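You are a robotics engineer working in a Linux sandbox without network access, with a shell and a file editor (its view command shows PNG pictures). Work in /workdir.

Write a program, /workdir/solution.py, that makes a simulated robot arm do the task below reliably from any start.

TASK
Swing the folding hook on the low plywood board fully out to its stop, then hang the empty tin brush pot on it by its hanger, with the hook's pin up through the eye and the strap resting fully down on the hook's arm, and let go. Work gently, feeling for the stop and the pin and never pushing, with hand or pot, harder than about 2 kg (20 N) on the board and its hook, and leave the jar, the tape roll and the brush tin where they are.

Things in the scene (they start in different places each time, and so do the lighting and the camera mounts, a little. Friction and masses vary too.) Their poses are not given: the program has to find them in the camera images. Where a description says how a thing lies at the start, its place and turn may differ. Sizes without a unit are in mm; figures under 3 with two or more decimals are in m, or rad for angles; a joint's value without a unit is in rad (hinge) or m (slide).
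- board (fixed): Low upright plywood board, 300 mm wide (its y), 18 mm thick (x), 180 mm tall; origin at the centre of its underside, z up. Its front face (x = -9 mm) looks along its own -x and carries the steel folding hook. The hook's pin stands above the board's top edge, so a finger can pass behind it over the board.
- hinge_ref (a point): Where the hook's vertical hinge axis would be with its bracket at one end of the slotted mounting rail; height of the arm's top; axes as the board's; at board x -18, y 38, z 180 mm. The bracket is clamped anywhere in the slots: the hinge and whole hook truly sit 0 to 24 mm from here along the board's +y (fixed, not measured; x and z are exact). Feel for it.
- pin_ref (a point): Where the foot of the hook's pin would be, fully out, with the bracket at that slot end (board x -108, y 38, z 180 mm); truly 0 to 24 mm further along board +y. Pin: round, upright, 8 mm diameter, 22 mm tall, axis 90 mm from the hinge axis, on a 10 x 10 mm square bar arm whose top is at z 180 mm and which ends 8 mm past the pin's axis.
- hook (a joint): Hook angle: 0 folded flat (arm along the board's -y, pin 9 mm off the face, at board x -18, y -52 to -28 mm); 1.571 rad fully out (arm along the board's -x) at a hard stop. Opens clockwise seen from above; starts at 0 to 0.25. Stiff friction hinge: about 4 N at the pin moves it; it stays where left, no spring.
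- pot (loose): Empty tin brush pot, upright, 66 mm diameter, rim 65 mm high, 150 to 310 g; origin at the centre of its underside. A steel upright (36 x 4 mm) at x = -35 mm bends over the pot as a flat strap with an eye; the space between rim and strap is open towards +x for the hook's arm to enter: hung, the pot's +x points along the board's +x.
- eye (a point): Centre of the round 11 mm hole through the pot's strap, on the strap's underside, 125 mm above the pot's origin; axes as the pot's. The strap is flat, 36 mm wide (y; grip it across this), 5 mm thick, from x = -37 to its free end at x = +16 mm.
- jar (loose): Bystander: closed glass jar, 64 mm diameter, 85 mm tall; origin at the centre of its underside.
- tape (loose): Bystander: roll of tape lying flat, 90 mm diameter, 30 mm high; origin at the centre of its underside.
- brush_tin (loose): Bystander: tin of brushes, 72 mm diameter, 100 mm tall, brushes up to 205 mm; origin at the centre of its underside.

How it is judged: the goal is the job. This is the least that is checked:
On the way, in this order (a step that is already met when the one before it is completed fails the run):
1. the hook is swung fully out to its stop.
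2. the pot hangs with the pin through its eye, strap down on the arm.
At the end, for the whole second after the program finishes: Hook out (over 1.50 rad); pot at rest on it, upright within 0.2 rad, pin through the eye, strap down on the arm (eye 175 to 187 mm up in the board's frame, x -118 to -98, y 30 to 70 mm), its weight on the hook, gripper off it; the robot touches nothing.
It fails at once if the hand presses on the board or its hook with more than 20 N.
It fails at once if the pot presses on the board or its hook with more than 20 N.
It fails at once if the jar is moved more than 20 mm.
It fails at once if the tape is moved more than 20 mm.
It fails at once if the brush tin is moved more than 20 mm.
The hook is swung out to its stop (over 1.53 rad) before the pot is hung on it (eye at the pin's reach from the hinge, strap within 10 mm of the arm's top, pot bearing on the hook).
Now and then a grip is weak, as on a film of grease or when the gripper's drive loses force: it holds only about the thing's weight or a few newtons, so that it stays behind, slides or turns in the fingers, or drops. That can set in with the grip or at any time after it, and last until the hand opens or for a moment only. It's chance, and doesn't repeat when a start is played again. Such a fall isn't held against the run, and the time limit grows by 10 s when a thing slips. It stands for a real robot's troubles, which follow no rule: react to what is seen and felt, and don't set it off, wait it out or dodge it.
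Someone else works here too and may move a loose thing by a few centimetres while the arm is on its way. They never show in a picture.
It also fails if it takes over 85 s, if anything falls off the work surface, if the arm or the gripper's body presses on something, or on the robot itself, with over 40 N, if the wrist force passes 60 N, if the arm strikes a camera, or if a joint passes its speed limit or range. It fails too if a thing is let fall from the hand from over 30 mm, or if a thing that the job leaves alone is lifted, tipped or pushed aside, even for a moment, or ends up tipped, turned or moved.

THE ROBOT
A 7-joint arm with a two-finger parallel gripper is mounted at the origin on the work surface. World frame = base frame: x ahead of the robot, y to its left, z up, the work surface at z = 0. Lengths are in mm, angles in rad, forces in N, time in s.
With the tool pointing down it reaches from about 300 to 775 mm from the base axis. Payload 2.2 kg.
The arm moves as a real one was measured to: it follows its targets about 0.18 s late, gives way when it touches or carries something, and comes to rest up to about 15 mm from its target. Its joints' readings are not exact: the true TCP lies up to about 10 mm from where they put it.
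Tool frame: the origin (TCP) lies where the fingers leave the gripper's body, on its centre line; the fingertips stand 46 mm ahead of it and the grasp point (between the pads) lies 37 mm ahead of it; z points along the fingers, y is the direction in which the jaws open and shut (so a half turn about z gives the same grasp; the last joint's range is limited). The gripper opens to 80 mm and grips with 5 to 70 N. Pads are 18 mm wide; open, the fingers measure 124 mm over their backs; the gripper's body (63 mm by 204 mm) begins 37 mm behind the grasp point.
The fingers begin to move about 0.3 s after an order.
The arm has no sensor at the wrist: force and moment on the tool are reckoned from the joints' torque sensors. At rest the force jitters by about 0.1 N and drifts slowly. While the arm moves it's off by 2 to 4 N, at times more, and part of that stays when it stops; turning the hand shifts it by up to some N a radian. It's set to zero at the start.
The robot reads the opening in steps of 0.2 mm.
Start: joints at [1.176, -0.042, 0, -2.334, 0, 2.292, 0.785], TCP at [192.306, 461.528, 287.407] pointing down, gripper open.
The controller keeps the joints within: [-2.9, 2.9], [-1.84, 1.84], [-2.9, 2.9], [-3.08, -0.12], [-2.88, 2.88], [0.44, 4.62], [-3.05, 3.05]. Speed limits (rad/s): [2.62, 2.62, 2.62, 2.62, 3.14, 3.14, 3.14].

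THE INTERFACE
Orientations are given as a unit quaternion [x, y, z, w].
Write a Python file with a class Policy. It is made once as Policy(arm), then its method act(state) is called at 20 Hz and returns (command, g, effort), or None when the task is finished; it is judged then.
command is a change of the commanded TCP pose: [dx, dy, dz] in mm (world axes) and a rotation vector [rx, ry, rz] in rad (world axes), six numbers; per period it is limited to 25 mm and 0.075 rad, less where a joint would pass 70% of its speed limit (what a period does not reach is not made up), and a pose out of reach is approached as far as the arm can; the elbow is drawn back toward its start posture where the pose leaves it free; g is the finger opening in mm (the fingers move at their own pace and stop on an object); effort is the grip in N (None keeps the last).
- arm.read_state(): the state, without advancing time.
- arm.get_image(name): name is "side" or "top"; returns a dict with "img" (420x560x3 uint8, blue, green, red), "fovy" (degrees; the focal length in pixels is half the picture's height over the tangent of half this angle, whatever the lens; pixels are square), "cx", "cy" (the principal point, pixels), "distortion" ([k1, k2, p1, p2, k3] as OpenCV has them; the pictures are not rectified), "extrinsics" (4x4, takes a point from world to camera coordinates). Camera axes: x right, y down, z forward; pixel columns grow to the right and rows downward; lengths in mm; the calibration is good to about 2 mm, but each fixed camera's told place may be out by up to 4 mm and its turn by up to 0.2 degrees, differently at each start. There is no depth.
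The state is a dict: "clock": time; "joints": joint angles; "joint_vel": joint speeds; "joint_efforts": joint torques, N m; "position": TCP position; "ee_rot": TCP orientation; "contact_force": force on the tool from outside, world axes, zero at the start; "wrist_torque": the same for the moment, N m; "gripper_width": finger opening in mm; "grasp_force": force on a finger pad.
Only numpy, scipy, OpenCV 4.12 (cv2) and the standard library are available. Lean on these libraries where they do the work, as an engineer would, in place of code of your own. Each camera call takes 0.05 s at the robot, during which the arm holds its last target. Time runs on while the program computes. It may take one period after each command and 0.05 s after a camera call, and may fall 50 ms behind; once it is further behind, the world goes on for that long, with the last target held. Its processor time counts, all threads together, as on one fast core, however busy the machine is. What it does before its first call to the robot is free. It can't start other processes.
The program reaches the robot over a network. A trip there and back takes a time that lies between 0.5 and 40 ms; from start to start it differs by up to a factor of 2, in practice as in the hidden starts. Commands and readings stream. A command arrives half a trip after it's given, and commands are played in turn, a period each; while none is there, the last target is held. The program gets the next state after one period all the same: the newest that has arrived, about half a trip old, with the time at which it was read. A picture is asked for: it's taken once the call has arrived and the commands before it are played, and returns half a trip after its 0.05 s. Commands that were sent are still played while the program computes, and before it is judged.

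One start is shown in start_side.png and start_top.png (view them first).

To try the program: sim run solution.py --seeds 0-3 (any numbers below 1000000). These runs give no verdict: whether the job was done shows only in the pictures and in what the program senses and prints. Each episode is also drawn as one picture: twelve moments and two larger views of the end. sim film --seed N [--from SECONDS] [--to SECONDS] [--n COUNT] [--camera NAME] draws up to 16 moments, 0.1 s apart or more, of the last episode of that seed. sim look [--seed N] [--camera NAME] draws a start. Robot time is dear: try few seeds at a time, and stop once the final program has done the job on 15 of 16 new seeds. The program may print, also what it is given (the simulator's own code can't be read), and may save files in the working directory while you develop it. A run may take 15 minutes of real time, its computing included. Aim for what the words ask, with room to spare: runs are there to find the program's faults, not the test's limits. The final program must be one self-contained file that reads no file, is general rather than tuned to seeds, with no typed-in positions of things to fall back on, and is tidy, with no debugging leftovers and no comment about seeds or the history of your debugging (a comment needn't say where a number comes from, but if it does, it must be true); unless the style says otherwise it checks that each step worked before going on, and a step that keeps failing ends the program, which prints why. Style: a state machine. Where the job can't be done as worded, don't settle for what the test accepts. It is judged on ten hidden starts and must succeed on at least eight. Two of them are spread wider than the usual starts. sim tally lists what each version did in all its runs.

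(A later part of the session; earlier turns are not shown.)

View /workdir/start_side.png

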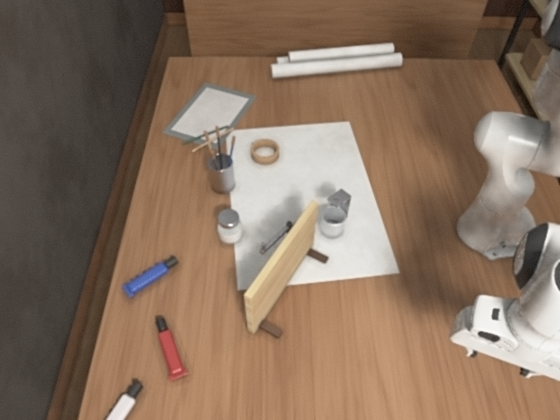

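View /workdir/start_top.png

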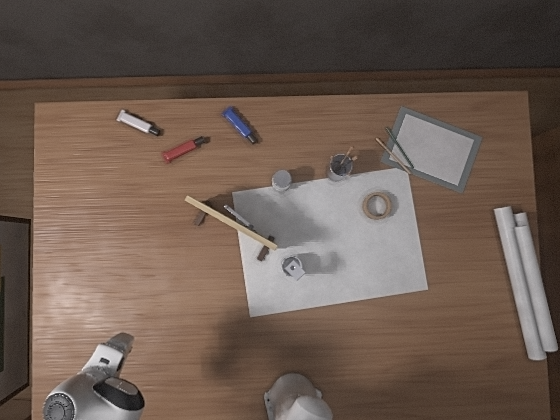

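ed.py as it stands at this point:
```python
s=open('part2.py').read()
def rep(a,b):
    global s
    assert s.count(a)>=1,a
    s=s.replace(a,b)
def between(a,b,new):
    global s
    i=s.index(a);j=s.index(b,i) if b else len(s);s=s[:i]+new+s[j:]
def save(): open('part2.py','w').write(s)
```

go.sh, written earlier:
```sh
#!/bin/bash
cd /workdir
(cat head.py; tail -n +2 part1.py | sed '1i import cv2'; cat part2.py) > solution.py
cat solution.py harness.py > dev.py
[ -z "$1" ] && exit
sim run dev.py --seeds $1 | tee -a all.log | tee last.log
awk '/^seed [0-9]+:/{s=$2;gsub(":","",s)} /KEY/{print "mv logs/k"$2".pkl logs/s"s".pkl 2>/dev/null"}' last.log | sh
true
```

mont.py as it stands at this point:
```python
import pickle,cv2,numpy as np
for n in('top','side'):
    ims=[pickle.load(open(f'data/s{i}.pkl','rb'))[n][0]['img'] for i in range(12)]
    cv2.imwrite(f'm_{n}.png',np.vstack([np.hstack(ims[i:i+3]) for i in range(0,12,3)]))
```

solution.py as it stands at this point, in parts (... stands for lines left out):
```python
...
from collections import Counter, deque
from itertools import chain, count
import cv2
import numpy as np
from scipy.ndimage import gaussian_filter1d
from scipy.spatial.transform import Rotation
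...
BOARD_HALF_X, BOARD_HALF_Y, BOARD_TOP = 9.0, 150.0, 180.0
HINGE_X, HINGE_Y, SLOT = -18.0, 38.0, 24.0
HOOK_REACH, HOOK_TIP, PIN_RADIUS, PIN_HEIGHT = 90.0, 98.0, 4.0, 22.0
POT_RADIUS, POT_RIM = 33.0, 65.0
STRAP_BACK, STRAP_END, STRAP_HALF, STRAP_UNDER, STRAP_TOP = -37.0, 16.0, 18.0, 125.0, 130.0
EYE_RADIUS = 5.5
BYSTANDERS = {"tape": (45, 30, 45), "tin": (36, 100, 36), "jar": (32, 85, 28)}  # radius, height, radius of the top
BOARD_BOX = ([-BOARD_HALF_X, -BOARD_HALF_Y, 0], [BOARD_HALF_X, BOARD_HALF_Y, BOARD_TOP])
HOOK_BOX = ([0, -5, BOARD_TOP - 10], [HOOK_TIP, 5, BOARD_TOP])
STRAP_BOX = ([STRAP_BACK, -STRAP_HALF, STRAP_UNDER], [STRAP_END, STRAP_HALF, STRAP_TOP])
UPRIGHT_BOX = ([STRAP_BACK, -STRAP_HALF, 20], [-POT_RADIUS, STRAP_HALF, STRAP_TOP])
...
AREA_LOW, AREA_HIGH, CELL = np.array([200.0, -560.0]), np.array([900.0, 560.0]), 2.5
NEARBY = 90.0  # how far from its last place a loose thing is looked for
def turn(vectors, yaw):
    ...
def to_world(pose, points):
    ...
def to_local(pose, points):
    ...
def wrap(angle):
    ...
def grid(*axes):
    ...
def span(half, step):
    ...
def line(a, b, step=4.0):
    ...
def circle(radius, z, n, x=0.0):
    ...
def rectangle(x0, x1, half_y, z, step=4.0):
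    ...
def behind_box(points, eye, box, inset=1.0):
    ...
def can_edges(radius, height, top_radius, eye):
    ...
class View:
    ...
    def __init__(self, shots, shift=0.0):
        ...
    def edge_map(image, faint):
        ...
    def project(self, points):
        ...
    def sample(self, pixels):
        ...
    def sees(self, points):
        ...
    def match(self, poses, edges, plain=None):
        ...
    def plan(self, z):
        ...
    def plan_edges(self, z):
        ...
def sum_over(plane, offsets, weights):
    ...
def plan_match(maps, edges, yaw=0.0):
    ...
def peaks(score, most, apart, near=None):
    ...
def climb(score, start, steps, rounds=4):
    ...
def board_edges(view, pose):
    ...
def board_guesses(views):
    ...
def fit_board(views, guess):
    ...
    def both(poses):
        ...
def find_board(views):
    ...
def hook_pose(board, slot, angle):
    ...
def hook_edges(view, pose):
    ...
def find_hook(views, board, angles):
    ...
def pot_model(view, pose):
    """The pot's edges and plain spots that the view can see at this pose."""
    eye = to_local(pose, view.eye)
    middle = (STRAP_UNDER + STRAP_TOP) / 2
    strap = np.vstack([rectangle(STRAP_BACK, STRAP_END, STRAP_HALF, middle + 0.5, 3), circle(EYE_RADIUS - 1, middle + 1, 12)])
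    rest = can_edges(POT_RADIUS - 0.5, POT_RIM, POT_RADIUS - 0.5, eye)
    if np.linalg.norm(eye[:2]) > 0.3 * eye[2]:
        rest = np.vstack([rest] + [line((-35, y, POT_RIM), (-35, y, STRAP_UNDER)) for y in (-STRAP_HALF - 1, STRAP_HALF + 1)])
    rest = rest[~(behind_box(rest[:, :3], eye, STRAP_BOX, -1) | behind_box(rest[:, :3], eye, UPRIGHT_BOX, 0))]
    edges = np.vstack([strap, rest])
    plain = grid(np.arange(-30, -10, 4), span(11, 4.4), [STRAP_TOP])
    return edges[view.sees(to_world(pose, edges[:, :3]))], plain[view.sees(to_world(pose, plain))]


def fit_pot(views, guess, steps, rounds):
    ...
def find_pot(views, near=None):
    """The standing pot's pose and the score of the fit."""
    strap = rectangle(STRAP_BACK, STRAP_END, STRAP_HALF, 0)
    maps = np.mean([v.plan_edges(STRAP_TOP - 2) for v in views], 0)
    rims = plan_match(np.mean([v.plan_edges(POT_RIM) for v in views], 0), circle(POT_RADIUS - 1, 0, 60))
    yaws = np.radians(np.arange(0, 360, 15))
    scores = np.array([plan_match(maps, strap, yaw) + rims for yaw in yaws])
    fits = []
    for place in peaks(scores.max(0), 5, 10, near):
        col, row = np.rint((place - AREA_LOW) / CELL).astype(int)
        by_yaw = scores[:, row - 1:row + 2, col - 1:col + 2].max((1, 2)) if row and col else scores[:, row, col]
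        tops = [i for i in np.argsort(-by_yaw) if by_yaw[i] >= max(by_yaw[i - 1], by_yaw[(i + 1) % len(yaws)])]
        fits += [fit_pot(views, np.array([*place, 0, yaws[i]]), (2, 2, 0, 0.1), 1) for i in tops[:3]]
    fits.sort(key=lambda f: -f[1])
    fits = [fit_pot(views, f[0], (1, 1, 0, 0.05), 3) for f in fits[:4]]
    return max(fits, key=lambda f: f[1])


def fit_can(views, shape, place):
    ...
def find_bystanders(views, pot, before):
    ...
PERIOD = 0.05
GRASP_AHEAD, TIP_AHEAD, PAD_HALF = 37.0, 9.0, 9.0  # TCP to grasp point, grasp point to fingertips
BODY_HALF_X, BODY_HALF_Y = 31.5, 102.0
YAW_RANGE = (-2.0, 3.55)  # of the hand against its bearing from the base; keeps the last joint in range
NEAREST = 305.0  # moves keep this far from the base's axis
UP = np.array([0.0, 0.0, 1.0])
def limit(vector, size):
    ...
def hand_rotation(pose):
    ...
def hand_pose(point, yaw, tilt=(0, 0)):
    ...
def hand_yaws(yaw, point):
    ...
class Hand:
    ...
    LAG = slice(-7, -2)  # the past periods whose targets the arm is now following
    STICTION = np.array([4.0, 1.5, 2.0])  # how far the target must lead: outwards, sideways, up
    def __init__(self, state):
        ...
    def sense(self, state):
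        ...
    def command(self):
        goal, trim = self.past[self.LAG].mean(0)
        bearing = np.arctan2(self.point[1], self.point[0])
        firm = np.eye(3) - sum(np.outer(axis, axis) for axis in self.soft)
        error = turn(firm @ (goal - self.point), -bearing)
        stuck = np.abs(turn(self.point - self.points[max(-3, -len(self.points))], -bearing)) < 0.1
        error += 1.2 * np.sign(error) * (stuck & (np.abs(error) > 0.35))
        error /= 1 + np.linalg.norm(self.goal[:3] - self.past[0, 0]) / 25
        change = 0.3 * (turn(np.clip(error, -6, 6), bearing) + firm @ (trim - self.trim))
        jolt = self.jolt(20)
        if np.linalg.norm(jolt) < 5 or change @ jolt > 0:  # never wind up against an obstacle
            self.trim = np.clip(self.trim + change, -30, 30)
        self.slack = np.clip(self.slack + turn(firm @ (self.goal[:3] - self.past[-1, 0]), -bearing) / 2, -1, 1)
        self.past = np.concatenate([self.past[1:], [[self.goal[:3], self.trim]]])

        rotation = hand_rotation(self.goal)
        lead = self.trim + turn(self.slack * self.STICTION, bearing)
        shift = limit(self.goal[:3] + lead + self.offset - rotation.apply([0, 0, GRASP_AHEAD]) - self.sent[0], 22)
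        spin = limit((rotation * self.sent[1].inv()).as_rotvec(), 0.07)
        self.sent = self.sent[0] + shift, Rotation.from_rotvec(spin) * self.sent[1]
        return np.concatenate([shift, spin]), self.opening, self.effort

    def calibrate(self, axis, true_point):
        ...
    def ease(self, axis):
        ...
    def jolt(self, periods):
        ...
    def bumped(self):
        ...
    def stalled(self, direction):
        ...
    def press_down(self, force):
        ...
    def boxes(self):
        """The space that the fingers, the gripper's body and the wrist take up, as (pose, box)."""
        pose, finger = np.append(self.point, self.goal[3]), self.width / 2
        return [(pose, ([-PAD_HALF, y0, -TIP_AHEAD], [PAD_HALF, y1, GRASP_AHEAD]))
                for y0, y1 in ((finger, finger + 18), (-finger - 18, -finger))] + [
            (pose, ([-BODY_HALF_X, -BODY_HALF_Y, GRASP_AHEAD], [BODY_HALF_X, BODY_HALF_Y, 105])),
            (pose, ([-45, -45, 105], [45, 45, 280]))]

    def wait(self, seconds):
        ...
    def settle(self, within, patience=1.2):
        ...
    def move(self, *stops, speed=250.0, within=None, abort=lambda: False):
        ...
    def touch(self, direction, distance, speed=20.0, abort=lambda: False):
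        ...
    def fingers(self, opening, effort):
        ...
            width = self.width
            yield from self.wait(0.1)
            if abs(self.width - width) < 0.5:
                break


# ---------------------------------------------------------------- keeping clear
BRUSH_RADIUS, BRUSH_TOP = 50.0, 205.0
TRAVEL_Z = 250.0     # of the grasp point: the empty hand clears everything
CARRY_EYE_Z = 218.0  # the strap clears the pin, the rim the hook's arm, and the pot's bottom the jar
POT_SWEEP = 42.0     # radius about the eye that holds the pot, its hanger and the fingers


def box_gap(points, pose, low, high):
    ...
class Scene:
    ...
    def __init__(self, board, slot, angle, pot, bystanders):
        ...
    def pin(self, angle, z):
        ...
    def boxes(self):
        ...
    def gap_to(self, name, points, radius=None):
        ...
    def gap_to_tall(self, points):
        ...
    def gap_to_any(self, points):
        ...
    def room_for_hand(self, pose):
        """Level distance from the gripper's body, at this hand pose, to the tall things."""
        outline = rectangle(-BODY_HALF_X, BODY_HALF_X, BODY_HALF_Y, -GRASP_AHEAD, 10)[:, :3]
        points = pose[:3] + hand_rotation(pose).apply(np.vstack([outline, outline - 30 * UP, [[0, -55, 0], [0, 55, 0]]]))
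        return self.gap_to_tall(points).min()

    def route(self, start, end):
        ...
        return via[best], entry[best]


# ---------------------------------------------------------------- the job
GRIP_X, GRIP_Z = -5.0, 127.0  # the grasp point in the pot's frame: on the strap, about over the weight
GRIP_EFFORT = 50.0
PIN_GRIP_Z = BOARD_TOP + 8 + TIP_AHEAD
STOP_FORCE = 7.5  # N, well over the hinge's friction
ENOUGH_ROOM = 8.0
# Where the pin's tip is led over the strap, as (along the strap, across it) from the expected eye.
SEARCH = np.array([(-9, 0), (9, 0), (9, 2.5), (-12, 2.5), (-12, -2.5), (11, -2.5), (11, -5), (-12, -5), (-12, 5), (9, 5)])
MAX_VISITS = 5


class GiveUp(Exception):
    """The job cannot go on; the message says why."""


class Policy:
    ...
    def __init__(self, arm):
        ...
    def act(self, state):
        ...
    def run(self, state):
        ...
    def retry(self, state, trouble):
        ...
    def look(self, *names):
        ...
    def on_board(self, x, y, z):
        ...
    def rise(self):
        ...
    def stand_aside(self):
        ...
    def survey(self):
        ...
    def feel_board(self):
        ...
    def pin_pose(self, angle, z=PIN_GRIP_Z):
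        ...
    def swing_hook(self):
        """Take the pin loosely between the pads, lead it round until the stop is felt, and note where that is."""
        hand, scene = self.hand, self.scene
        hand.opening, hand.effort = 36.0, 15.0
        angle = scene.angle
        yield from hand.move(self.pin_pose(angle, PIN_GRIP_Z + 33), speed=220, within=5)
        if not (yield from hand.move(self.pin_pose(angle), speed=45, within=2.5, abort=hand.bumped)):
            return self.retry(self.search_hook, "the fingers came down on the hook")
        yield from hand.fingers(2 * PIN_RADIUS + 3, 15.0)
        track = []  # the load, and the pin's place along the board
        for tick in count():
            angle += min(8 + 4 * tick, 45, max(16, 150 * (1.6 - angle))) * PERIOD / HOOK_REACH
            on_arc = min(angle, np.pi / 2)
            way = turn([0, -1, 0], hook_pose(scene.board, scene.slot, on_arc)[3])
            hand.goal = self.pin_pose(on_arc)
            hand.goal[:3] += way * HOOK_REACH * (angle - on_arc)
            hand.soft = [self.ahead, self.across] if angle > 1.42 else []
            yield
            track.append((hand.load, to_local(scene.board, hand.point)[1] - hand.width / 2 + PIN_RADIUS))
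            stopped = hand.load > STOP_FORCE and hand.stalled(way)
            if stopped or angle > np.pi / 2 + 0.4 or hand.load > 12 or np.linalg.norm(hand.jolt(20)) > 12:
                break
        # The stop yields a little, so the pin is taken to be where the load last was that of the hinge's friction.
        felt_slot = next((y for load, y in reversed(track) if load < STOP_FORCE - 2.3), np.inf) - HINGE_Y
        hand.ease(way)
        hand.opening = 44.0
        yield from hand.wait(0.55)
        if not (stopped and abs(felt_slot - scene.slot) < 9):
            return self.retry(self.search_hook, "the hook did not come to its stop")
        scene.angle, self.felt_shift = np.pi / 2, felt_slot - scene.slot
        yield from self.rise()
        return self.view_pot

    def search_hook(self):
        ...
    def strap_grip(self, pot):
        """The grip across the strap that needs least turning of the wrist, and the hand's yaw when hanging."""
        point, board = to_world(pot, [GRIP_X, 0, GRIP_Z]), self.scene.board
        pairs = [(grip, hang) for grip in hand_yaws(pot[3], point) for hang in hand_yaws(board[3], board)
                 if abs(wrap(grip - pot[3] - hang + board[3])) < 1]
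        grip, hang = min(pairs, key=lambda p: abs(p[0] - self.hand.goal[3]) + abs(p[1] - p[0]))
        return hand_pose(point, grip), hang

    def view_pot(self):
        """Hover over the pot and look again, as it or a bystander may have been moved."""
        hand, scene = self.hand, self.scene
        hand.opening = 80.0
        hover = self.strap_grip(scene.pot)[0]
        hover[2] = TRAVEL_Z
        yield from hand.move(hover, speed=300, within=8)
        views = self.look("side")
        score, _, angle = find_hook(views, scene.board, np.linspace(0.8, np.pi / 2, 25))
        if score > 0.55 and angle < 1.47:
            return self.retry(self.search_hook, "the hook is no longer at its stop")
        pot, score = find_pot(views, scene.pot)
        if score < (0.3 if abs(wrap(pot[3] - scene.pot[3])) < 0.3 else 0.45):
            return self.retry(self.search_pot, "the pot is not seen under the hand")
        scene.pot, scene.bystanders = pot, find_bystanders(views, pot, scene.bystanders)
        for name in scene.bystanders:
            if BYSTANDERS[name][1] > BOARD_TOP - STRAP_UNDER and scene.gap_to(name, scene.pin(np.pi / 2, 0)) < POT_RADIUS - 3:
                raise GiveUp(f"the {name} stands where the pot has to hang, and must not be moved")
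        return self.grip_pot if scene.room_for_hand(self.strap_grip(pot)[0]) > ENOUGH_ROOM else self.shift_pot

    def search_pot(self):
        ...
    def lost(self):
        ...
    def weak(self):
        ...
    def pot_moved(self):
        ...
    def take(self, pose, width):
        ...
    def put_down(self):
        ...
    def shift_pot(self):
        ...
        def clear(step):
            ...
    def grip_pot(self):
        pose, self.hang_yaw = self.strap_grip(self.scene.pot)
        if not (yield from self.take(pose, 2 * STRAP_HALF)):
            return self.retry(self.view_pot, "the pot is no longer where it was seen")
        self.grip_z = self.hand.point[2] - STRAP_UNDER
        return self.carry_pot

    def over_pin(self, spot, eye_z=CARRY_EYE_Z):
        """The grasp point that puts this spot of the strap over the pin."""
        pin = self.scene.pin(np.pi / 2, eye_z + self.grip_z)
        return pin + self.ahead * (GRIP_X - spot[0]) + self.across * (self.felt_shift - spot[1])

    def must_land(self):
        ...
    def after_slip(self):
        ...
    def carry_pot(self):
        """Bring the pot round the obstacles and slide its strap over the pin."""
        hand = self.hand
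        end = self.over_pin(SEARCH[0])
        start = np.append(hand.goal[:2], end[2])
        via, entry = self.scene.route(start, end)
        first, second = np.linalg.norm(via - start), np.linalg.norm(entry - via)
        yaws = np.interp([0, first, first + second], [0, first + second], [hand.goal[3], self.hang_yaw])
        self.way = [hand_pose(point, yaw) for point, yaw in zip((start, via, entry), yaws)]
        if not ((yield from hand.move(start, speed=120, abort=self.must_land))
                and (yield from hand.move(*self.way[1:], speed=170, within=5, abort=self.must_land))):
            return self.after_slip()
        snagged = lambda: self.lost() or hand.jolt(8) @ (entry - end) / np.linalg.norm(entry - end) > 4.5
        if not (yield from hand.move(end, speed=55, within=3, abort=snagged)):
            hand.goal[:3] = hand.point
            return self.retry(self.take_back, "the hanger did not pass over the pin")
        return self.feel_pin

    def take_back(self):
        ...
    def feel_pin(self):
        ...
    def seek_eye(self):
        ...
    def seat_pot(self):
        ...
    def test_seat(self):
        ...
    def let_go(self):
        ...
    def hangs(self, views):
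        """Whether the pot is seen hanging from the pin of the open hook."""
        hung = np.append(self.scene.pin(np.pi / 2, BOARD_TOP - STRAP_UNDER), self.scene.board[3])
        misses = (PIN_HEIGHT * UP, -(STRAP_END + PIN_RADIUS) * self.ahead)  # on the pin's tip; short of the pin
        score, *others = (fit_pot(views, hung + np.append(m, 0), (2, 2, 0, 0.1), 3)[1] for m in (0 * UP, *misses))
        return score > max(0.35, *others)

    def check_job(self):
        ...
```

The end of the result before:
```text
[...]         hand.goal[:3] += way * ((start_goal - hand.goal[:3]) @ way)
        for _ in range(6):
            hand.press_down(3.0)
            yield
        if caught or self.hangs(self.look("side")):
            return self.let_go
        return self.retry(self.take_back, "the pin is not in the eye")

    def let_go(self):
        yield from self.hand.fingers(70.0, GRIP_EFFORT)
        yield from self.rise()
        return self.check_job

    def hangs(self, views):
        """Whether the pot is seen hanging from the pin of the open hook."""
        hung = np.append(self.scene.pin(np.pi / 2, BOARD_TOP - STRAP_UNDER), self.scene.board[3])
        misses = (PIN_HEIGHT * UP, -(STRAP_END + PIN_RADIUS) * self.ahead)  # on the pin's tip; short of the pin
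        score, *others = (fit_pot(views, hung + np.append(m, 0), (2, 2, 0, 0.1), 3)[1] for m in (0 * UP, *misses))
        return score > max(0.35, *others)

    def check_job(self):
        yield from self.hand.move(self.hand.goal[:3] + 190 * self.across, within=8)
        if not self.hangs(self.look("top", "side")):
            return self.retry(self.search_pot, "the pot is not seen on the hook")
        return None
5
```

```bash
cd /workdir; python3 - <<'E'
from ed import *
rep("BRUSH_RADIUS, BRUSH_TOP = 50.0, 205.0","BRUSH_RADIUS = 50.0  # the brushes lean out this far from their tin's axis")
rep("STOP_FORCE = 7.5  # N, well over the hinge's friction\nENOUGH_ROOM = 8.0","ENOUGH_ROOM = 8.0  # between the gripper's body and the board or the brushes")
rep("MAX_VISITS = 5","MAX_VISITS = 6")
between("        track = []  # the load","        for tick in count","        loads, places = [], []  # of the pin, along the board\n")
between("            track.append(","        hand.ease(way)",'''            loads.append(hand.load)
            places.append(to_local(scene.board, hand.point)[1] - hand.width / 2 + PIN_RADIUS)
            friction = np.clip(np.median(loads), 4, 7)
            stopped = hand.load > friction + 3.5 and hand.stalled(way)
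            if stopped or angle > np.pi / 2 + 0.4 or hand.load > 12 or np.linalg.norm(hand.jolt(20)) > 12:
                break
        # The stop yields a little, so the pin is taken to be where the load last was that of the hinge's friction.
        felt_slot = next((y for load, y in zip(loads[::-1], places[::-1]) if load < friction + 1.2), np.inf) - HINGE_Y
''')
rep('''for hang in hand_yaws(board[3], board)
                 if abs(wrap(grip - pot[3] - hang + board[3])) < 1]
''','''for hang in hangs
                 if abs(wrap(grip - pot[3] - hang + board[3])) < 1]
        if not pairs:
            raise GiveUp("the wrist cannot turn the pot to face the board")
''')
rep("        pairs = [(grip","        hangs = hand_yaws(board[3], self.scene.pin(np.pi / 2, 0))\n        pairs = [(grip")
between("        for name in scene.bystanders:","                raise GiveUp(f\"the {name}",'''        for name, (_, height, _) in BYSTANDERS.items():
            if height > HUNG_Z and scene.gap_to(name, scene.pin(np.pi / 2, 0)) < POT_RADIUS - 3:
''')
rep("self.scene.pin(np.pi / 2, BOARD_TOP - STRAP_UNDER)","self.scene.pin(np.pi / 2, HUNG_Z)")
rep("ENOUGH_ROOM = 8.0","HUNG_Z = BOARD_TOP - STRAP_UNDER  # of the hanging pot's underside\nENOUGH_ROOM = 8.0")
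rep("SEARCH = np.array([(-9, 0), (9, 0), (9, 2.5), (-12, 2.5), (-12, -2.5), (11, -2.5), (11","SEARCH = np.array([(-9, 0), (9, 0), (9, 2.5), (-12, 2.5), (-12, -2.5), (11, -2.5),\n                   (11")
rep('''        points = pose[:3] + hand_rotation(pose).apply(np.vstack([outline, outline - 30 * UP, [[0, -55, 0], [0, 55, 0]]]))
''','''        fingers = [[0, -55, 0], [0, 55, 0]]
        points = pose[:3] + hand_rotation(pose).apply(np.vstack([outline, outline - 30 * UP, fingers]))
''')
between("        return [(pose, ([-PAD_HALF","    def wait(",'''        boxes = [([-PAD_HALF, y, -TIP_AHEAD], [PAD_HALF, y + 18, GRASP_AHEAD]) for y in (finger, -finger - 18)]
        boxes.append(([-BODY_HALF_X, -BODY_HALF_Y, GRASP_AHEAD], [BODY_HALF_X, BODY_HALF_Y, 105]))
        boxes.append(([-45, -45, 105], [45, 45, 280]))
        return [(pose, box) for box in boxes]

''')
rep('''        goal, trim = self.past[self.LAG].mean(0)
''','''        """Learn the trim, and give the robot's command for this period."""
        goal, trim = self.past[self.LAG].mean(0)
''')
rep("(np.abs(error) > 0.35))\n","(np.abs(error) > 0.35))  # helps to break away\n")
rep("self.past[0, 0]) / 25\n","self.past[0, 0]) / 25  # trusted less at speed\n")
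rep('''        snagged = lambda: self.lost() or hand.jolt(8) @ (entry - end) / np.linalg.norm(entry - end) > 4.5
''','''
        def snagged():
            return self.lost() or hand.jolt(8) @ (entry - end) / np.linalg.norm(entry - end) > 4.5
''')
rep("def over_pin(self, spot, eye_z=CARRY_EYE_Z):","def over_pin(self, spot):")
rep("eye_z + self.grip_z","CARRY_EYE_Z + self.grip_z")
rep("puts this spot of the strap over the pin.","puts this spot of the strap over the pin, at carrying height.")
save()
p=open('part1.py').read()
p=p.replace('''    strap = np.vstack([rectangle(STRAP_BACK, STRAP_END, STRAP_HALF, middle + 0.5, 3), circle(EYE_RADIUS - 1, middle + 1, 12)])
''','''    strap = np.vstack([rectangle(STRAP_BACK, STRAP_END, STRAP_HALF, middle + 0.5, 3),
                       circle(EYE_RADIUS - 1, middle + 1, 12)])
''').replace('''        rest = np.vstack([rest] + [line((-35, y, POT_RIM), (-35, y, STRAP_UNDER)) for y in (-STRAP_HALF - 1, STRAP_HALF + 1)])
''','''        upright = [line((-35, y, POT_RIM), (-35, y, STRAP_UNDER)) for y in (-STRAP_HALF - 1, STRAP_HALF + 1)]
        rest = np.vstack([rest] + upright)
''')
open('part1.py','w').write(p)
E
./go.sh; awk 'length>120' solution.py; grep -c DBG solution.py
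cat > inj_a.py <<'E'


_Q=Policy
class Policy(_Q):
    def view_pot(s):
        if s.visits['search_hook']==0: return s.search_hook
        return (yield from super().view_pot())
    def seek_eye(s):
        if s.visits['take_back']==0: return s.take_back
        return (yield from super().seek_eye())
E
cat > inj_w.py <<'E'


_Q=Policy
class Policy(_Q):
    def feel_pin(s):
        s.hand.effort=5.0
        return (yield from super().feel_pin())
E
cat dev.py inj_a.py > t_a.py; cat dev.py inj_w.py > t_w.py; sim run t_a.py --seeds 19 & sim run t_w.py --seeds 23; wait
```

```text
0
seed 23: ran (45.93 s, 0.66 s of it while the program computed)
  peaks (forces smoothed over 0.04 s; joint_speed as a share of its limit): {'wrist_N': 8.66, 'joint_speed': 0.45}; upsets: ['pot was moved 27 mm at 4.3 s']
  printed:
    done: the pot hangs on the open hook
    KEY 9273 survey 0.0 feel_board 0.1 swing_hook 12.6 view_pot 21.4 grip_pot 23.7 carry_pot 29.2 feel_pin 34.0 seek_eye 35.9 seat_pot 38.2 test_seat 39.9 let_go 41.4 check_job 43.1
seed 23 drawn, picture: /workdir/pics/film_44_23.png
1 run
seed 19: ran (85.61 s, 1.08 s of it while the program computed)
  peaks (forces smoothed over 0.04 s; joint_speed as a share of its limit): {'wrist_N': 8.55, 'joint_speed': 0.4}
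  printed:
    59.6 s: the grip has weakened
    done: the pot hangs on the open hook
    KEY 11509 survey 0.0 feel_board 0.1 swing_hook 12.2 search_hook 21.2 swing_hook 23.9 view_pot 31.9 grip_pot 33.3 carry_pot 37.3 feel_pin 41.6 take_back 43.3 put_down 47.7 view_pot 52.3 grip_pot 53.0 carry_pot 57.5 put_down 59.6 view_pot 64.8 grip_pot 65.5 carry_pot 70.0 feel_pin 73.6 seek_eye 75.3 seat_pot 77.9 test_seat 79.3 let_go 81.1 check_job 82.8
seed 19 drawn, picture: /workdir/pics/film_45_19.png
1 run
```

```bash
cd /workdir; sim run solution.py --seeds 100-107 | tee f1.log | grep -v drawn
```

```text
seed 100: ran (44.17 s, 0.71 s of it while the program computed)
  peaks (forces smoothed over 0.04 s; joint_speed as a share of its limit): {'wrist_N': 8.32, 'joint_speed': 0.36}
  printed:
    done: the pot hangs on the open hook
seed 101: ran (43.28 s, 0.75 s of it while the program computed)
  peaks (forces smoothed over 0.04 s; joint_speed as a share of its limit): {'wrist_N': 8.21, 'joint_speed': 0.46}
  printed:
    done: the pot hangs on the open hook
seed 102: ran (45.2 s, 0.76 s of it while the program computed)
  peaks (forces smoothed over 0.04 s; joint_speed as a share of its limit): {'wrist_N': 8.16, 'joint_speed': 0.39}; upsets: ['pot was moved 26 mm at 22.9 s']
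  printed:
    done: the pot hangs on the open hook
seed 103: ran (48.28 s, 0.83 s of it while the program computed)
  peaks (forces smoothed over 0.04 s; joint_speed as a share of its limit): {'wrist_N': 8.55, 'joint_speed': 0.5}; upsets: ['pot was moved 18 mm at 23.6 s']
  printed:
    done: the pot hangs on the open hook
seed 104: ran (44.93 s, 0.69 s of it while the program computed)
  peaks (forces smoothed over 0.04 s; joint_speed as a share of its limit): {'wrist_N': 8.6, 'joint_speed': 0.47}
  printed:
    done: the pot hangs on the open hook
seed 105: ran (56.33 s, 1.16 s of it while the program computed)
  peaks (forces smoothed over 0.04 s; joint_speed as a share of its limit): {'wrist_N': 8.05, 'joint_speed': 0.34}; upsets: ['pot was moved 29 mm at 25.0 s']
  printed:
    26.6 s: the pot is no longer where it was seen
    31.6 s: the grip has weakened
    done: the pot hangs on the open hook
seed 106: ran (45.3 s, 0.77 s of it while the program computed)
  peaks (forces smoothed over 0.04 s; joint_speed as a share of its limit): {'wrist_N': 8.62, 'joint_speed': 0.51}
  printed:
    done: the pot hangs on the open hook
seed 107: ran (55.0 s, 0.95 s of it while the program computed)
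  peaks (forces smoothed over 0.04 s; joint_speed as a share of its limit): {'wrist_N': 8.57, 'joint_speed': 0.47}
  printed:
    done: the pot hangs on the open hook
8 run
```

```bash
cd /workdir; sim run solution.py --seeds 108-115 | tee f2.log | grep -v drawn; python3 - <<'E'
import cv2,glob,numpy as np,os
T=[]
for s in range(100,116):
    im=cv2.imread(max(glob.glob(f'pics/film_*_{s}.png'),key=os.path.getmtime))
    a=np.hstack([im[790:990,130:380],im[810:1060,750:1000][25:225]]);cv2.putText(a,str(s),(3,16),0,.6,(0,255,255),2);T.append(cv2.resize(a,None,fx=1.3,fy=1.3,interpolation=cv2.INTER_CUBIC))
T+=[T[0]*0]*2
cv2.imwrite('z.png',np.vstack([np.hstack(T[i:i+3]) for i in range(0,18,3)]))
E
sim tally | tail -8
```

View /workdir/z.png

```text
seed 108: ran (42.79 s, 0.76 s of it while the program computed)
  peaks (forces smoothed over 0.04 s; joint_speed as a share of its limit): {'wrist_N': 8.24, 'joint_speed': 0.36}; upsets: ['pot was moved 27 mm at 22.4 s']
  printed:
    done: the pot hangs on the open hook
seed 109: ran (42.97 s, 0.79 s of it while the program computed)
  peaks (forces smoothed over 0.04 s; joint_speed as a share of its limit): {'wrist_N': 8.32, 'joint_speed': 0.54}
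  printed:
    done: the pot hangs on the open hook
seed 110: ran (5.76 s, 2.76 s of it while the program computed)
  peaks (forces smoothed over 0.04 s; joint_speed as a share of its limit): {'wrist_N': 0.03, 'joint_speed': 0.0}
  printed:
    0.1 s: the pot is not seen
    0.8 s: the pot is not seen
    1.5 s: the pot is not seen
    2.2 s: the pot is not seen
    2.8 s: the pot is not seen
    3.6 s: the pot is not seen
    stopped: survey was tried 6 times; last trouble: the pot is not seen
seed 111: ran (43.42 s, 0.71 s of it while the program computed)
  peaks (forces smoothed over 0.04 s; joint_speed as a share of its limit): {'wrist_N': 8.28, 'joint_speed': 0.31}
  printed:
    done: the pot hangs on the open hook
seed 112: ran (44.32 s, 0.71 s of it while the program computed)
  peaks (forces smoothed over 0.04 s; joint_speed as a share of its limit): {'wrist_N': 8.47, 'joint_speed': 0.4}
  printed:
    done: the pot hangs on the open hook
seed 113: ran (44.1 s, 0.75 s of it while the program computed)
  peaks (forces smoothed over 0.04 s; joint_speed as a share of its limit): {'wrist_N': 8.35, 'joint_speed': 0.34}
  printed:
    done: the pot hangs on the open hook
seed 114: ran (44.26 s, 0.71 s of it while the program computed)
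  peaks (forces smoothed over 0.04 s; joint_speed as a share of its limit): {'wrist_N': 8.24, 'joint_speed': 0.34}
  printed:
    done: the pot hangs on the open hook
seed 115: ran (64.53 s, 1.17 s of it while the program computed)
  peaks (forces smoothed over 0.04 s; joint_speed as a share of its limit): {'wrist_N': 8.36, 'joint_speed': 0.51}
  printed:
    29.4 s: the grip has weakened
    37.9 s: the grip has weakened
    done: the pot hangs on the open hook
8 run
version 6, dev.py: 4 runs, on seeds 0,5,12,14; peak wrist force 16 N, highest fall 0 mm, largest shift of a thing to be left alone 0 mm
version 7, dev.py: 6 runs, on seeds 12,16-20; peak wrist force 10 N, highest fall 0 mm, largest shift of a thing to be left alone 0 mm
version 8, dev.py: 8 runs, on seeds 16,21-27; peak wrist force 8 N, highest fall 0 mm, largest shift of a thing to be left alone 0 mm
version 9, t_drop.py: 3 runs, on seeds 17,25-26; peak wrist force 8 N, highest fall 54 mm, largest shift of a thing to be left alone 0 mm
version 10, t_y.py: 1 runs, on seeds 19; peak wrist force 8 N, highest fall 0 mm, largest shift of a thing to be left alone 0 mm
version 11, t_w.py: 1 runs, on seeds 23; peak wrist force 9 N, highest fall 0 mm, largest shift of a thing to be left alone 0 mm
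version 12, t_a.py: 1 runs, on seeds 19; peak wrist force 9 N, highest fall 0 mm, largest shift of a thing to be left alone 0 mm
version 13, solution.py as it stands: 16 runs, on seeds 100-115; peak wrist force 9 N, highest fall 0 mm, largest shift of a thing to be left alone 0 mm
```

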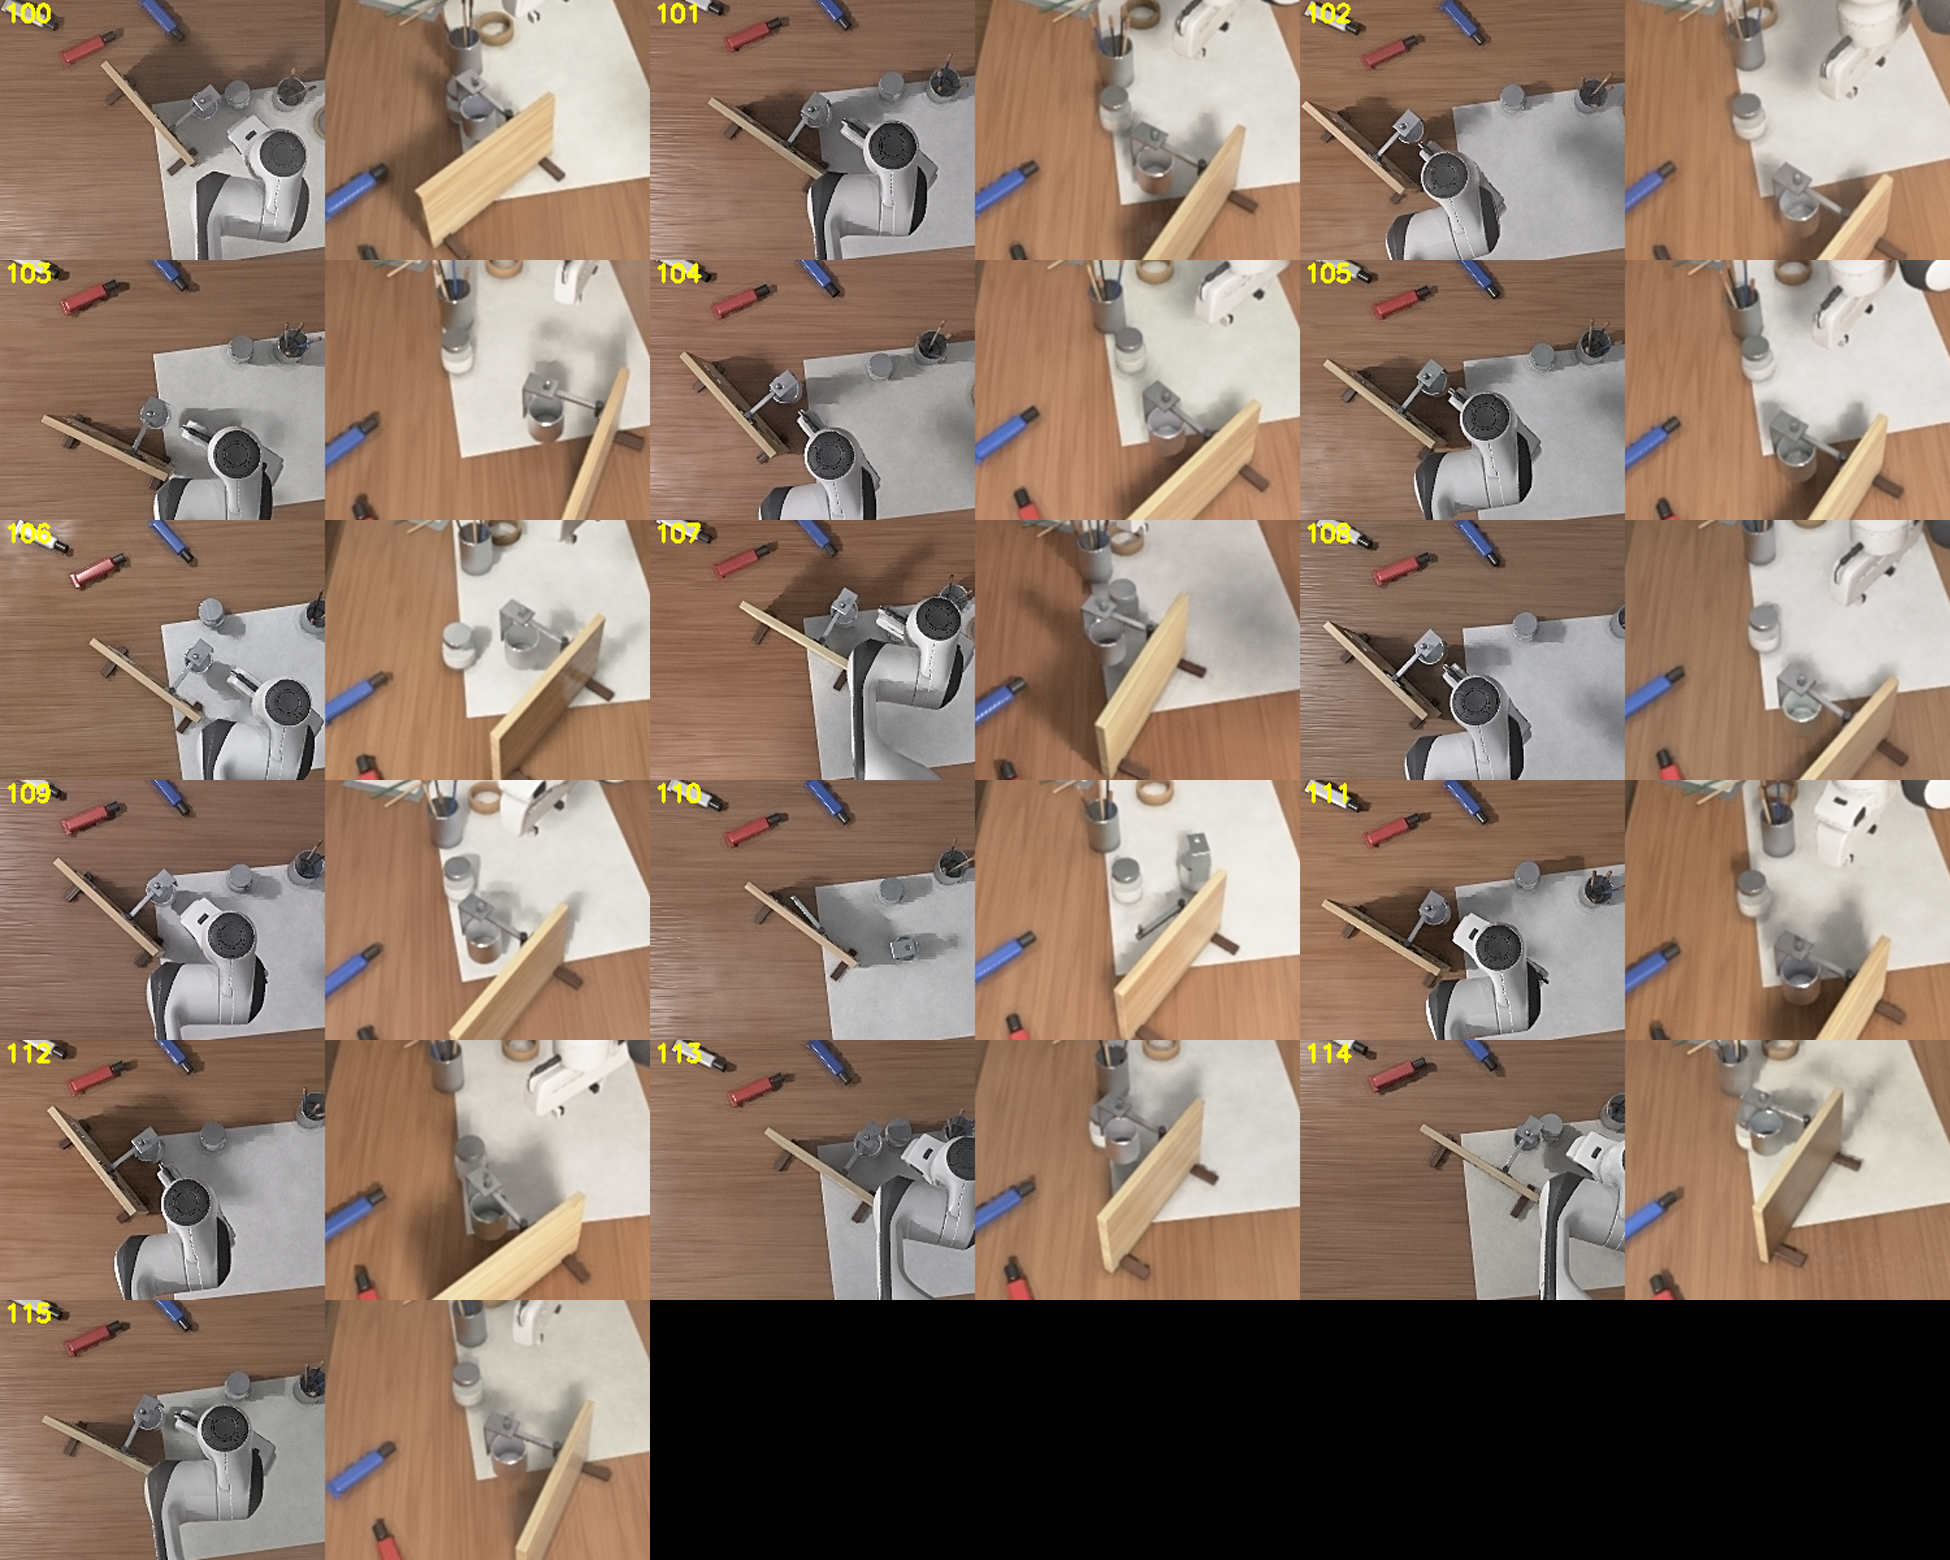

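```bash
cd /workdir; sim look --seed 110 --camera top; sim look --seed 110 --camera side; ls -t pics | head -2; cat > d110.py <<'E'
import pickle,glob
ns={};src=open('solution.py').read().replace("    fits.sort(key=lambda f: -f[1])","    fits.sort(key=lambda f: -f[1]);print('cands',[(f[0].round(2),round(float(f[1]),2)) for f in fits[:5]])");exec(src,ns);globals().update(ns)
np.set_printoptions(precision=2,suppress=True,linewidth=200)
V=[]
for n in('top','side'):
    im=cv2.imread([f for f in glob.glob('pics/*110*') if n in f][0]);print(im.shape)
    sift=cv2.SIFT_create(contrastThreshold=.02);k2,d2=sift.detectAndCompute(im,None);O=[];I=[]
    for i in range(16):
        r=pickle.load(open(f'data/s{i}.pkl','rb'))[n][0];k1,d1=sift.detectAndCompute(r['img'],None)
        f=210/np.tan(np.radians(r['fovy'])/2);K=np.array([[f,0,r['cx']],[0,f,r['cy']],[0,0,1]]);E=r['extrinsics'];eye=-E[:3,:3].T@E[:3,3]
        for a,b in cv2.BFMatcher().knnMatch(d1,d2,2):
            if a.distance<.7*b.distance:
                ray=E[:3,:3].T@np.append(cv2.undistortPoints(np.float32([[k1[a.queryIdx].pt]]),K,r['distortion']).ravel(),1);p=eye-ray*eye[2]/ray[2]
                if 150<p[0]<950 and abs(p[1])<650: O.append(p);I.append(k2[a.trainIdx].pt)
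    ok,rv,tv,inl=cv2.solvePnPRansac(np.array(O),np.array(I),K,r['distortion'],cv2.Rodrigues(E[:3,:3])[0],E[:3,3:].copy(),True,reprojectionError=2)
    E=np.eye(4);E[:3,:3]=cv2.Rodrigues(rv)[0];E[:3,3]=tv.ravel();print(len(inl));V.append(View([dict(r,img=im,extrinsics=E)]))
s,P=find_board(V);b=P.mean(0);print(s,P)
for v,p in zip(V,P): v.eye=v.eye+(b-p)[:3];v.blockers=[(b,BOARD_BOX)]
p,s=find_pot(V);print(p,s);T=[]
for v in V:
    print('single',find_pot([v],p))
    c=v.project(p[:3]+[0,0,65]);im=cv2.resize(cv2.getRectSubPix(np.clip(np.exp(v.image)-20,0,255).astype(np.uint8),(80,80),tuple(map(float,c))),None,fx=5,fy=5,interpolation=cv2.INTER_CUBIC);T.append(im.copy())
    for q in v.project(to_world(p,pot_model(v,p)[0][:,:3])): cv2.circle(im,tuple(np.int32((q-c+40)*5)),1,(0,0,255),-1)
    T.append(im)
cv2.imwrite('z.png',np.hstack(T))
E
python3 d110.py
```

View /workdir/z.png

```text
picture: /workdir/pics/look_1.png
picture: /workdir/pics/look_2.png
look_2.png
look_1.png
Traceback (most recent call last):
  File "/workdir/d110.py", line 6, in <module>
    im=cv2.imread([f for f in glob.glob('pics/*110*') if n in f][0]);print(im.shape)
                  ~~~~~~~~~~~~~~~~~~~~~~~~~~~~~~~~~~~~~~~~~~~~~~^^^
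IndexError: list index out of range
```

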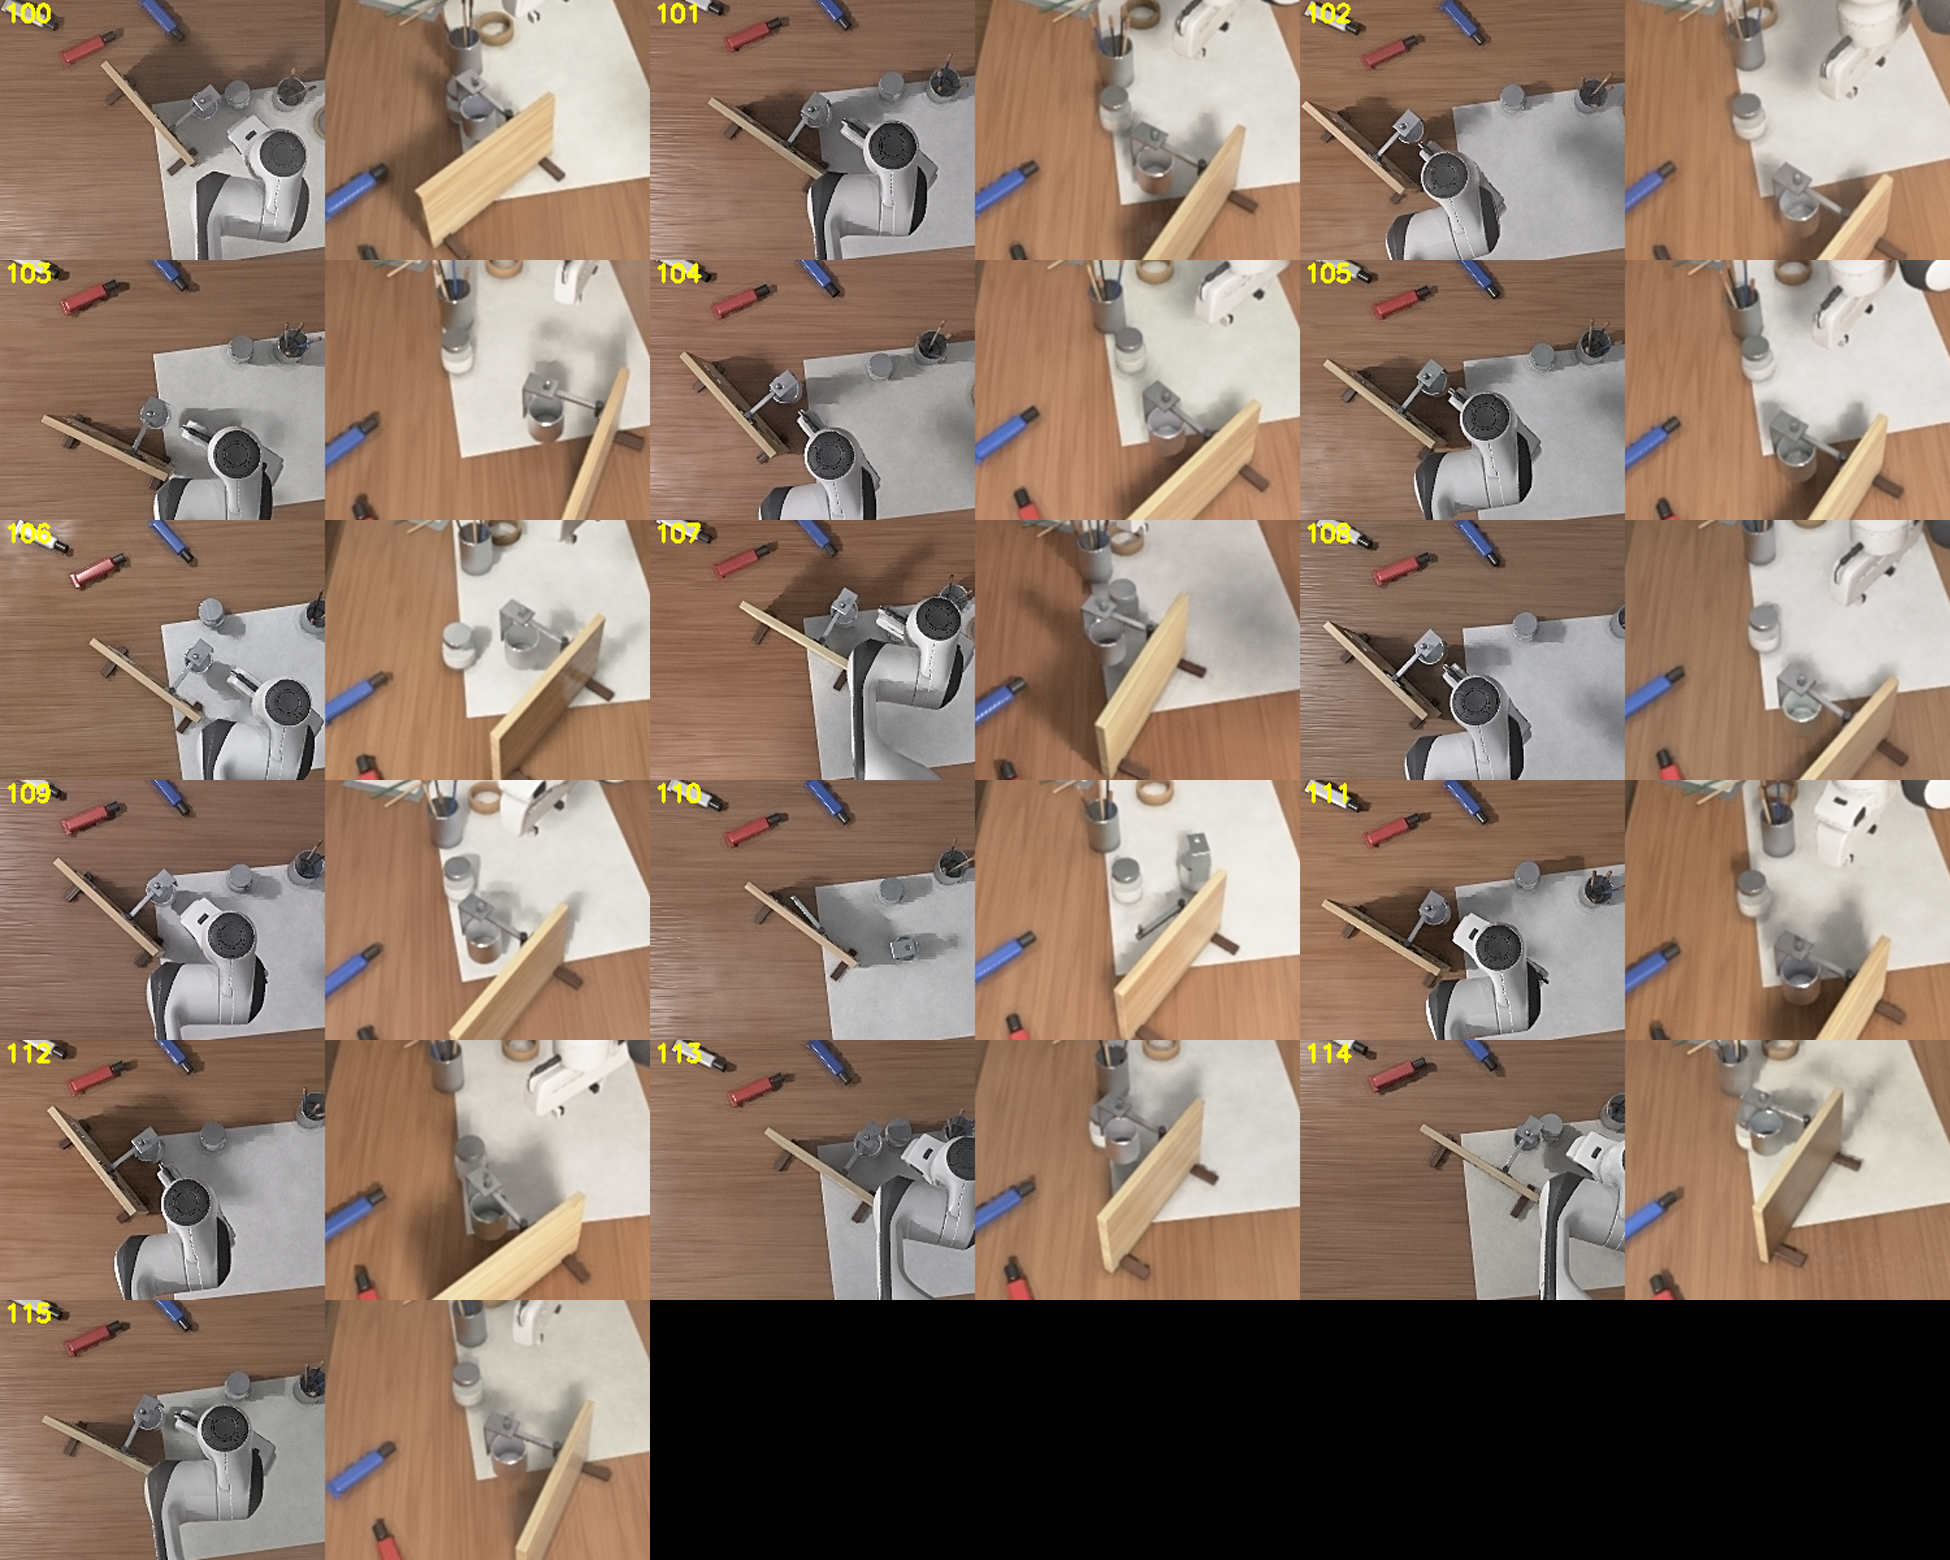

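```bash
cd /workdir; sed -i "s|\[f for f in glob.glob('pics/\*110\*') if n in f\]\[0\]|'pics/look_%d.png'%(1+(n=='side'))|" d110.py; python3 d110.py
```

View /workdir/z.png

```text
(420, 560, 3)
93
(420, 560, 3)
120
0.6649068082154796 [[586.58 200.97   0.     2.5 ]
 [579.08 200.22   0.     2.47]]
cands [(array([672.  ,  10.5 ,   0.  ,   0.06]), 0.28), (array([520.  , -49.5 ,   0.  ,   4.71]), 0.28), (array([668.  ,  16.5 ,   0.  ,   1.77]), 0.26), (array([670.  ,   8.5 ,   0.  ,   4.87]), 0.22), (array([ 596.  , -298.5 ,    0.  ,    3.14]), 0.2)]
[671.75  10.25   0.     0.1 ] 0.2898233669592237
cands [(array([652.5,  -6.5,   0. ,   3.2]), 0.3), (array([673.  , -75.5 ,   0.  ,   4.87]), 0.26), (array([654.5 ,  -2.5 ,   0.  ,   1.83]), 0.24), (array([750.  ,   4.  ,   0.  ,   4.71]), 0.23), (array([677. , -81.5,   0. ,  -0.1]), 0.2)]
single (array([652.5,  -6.5,   0. ,   3.2]), np.float64(0.3078399673857541))
cands [(array([663.5 ,  17.  ,   0.  ,   5.92]), 0.47), (array([665.5 ,  15.  ,   0.  ,   2.52]), 0.35), (array([662.5 ,  82.5 ,   0.  ,   1.15]), 0.34), (array([671.5 ,  11.  ,   0.  ,   1.37]), 0.33), (array([666.5,  78.5,   0. ,   0.1]), 0.27)]
single (array([663.5 ,  15.25,   0.  ,   5.9 ]), np.float64(0.47058750074099515))
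```

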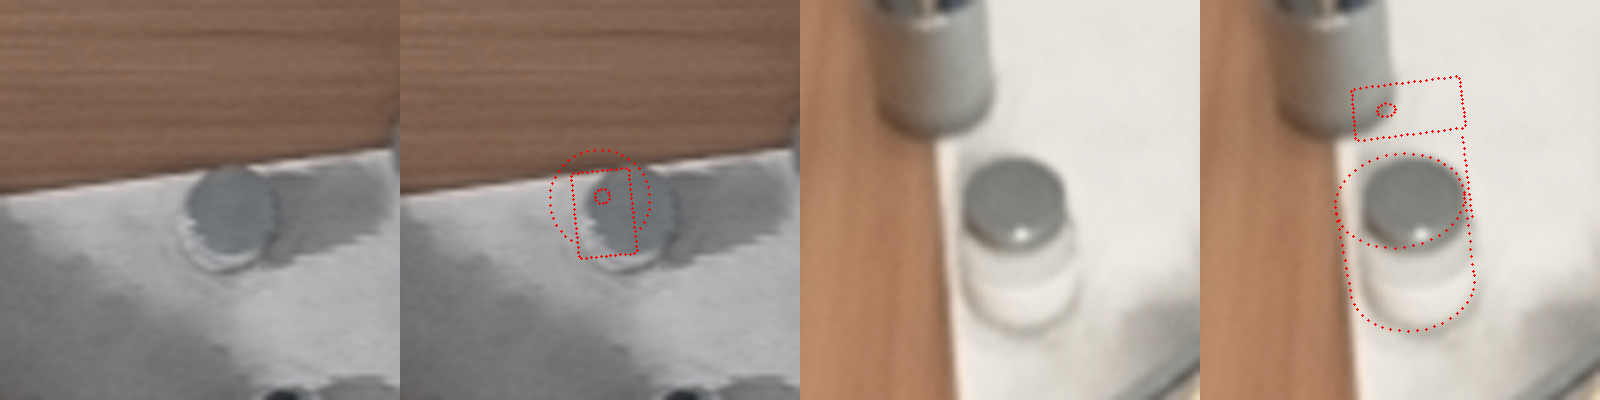

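```bash
cd /workdir; mkdir -p scratch; for f in *; do case $f in solution.py|start_*.png|pics|scratch) ;; *) mv "$f" scratch/;; esac; done; ls; sim tally | tail -1; grep -nE "seed|DBG|open\(|pickle" solution.py; wc -l solution.py
```

```text
pics
scratch
solution.py
start_side.png
start_top.png
version 13, solution.py as it stands: 16 runs, on seeds 100-115; peak wrist force 9 N, highest fall 0 mm, largest shift of a thing to be left alone 0 mm
1020 solution.py
```

```bash
cd /workdir; head -16 solution.py; grep -E "^(class|def) " solution.py | sed 's/(.*//' | sort | uniq -d; grep -c "^class Policy" solution.py
```

```text
"""Swing the folding hook out to its stop and hang the brush pot on it.

The cameras find the things by matching model edges. Touching a corner of the board ties the arm's
readings to the cameras; the stop and the pin are then found by feel. Lengths are in mm.
"""
from collections import Counter, deque
from itertools import chain, count

import cv2
import numpy as np
from scipy.ndimage import gaussian_filter1d
from scipy.spatial.transform import Rotation

cv2.setNumThreads(1)

# ---------------------------------------------------------------- the things (mm)
1
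```

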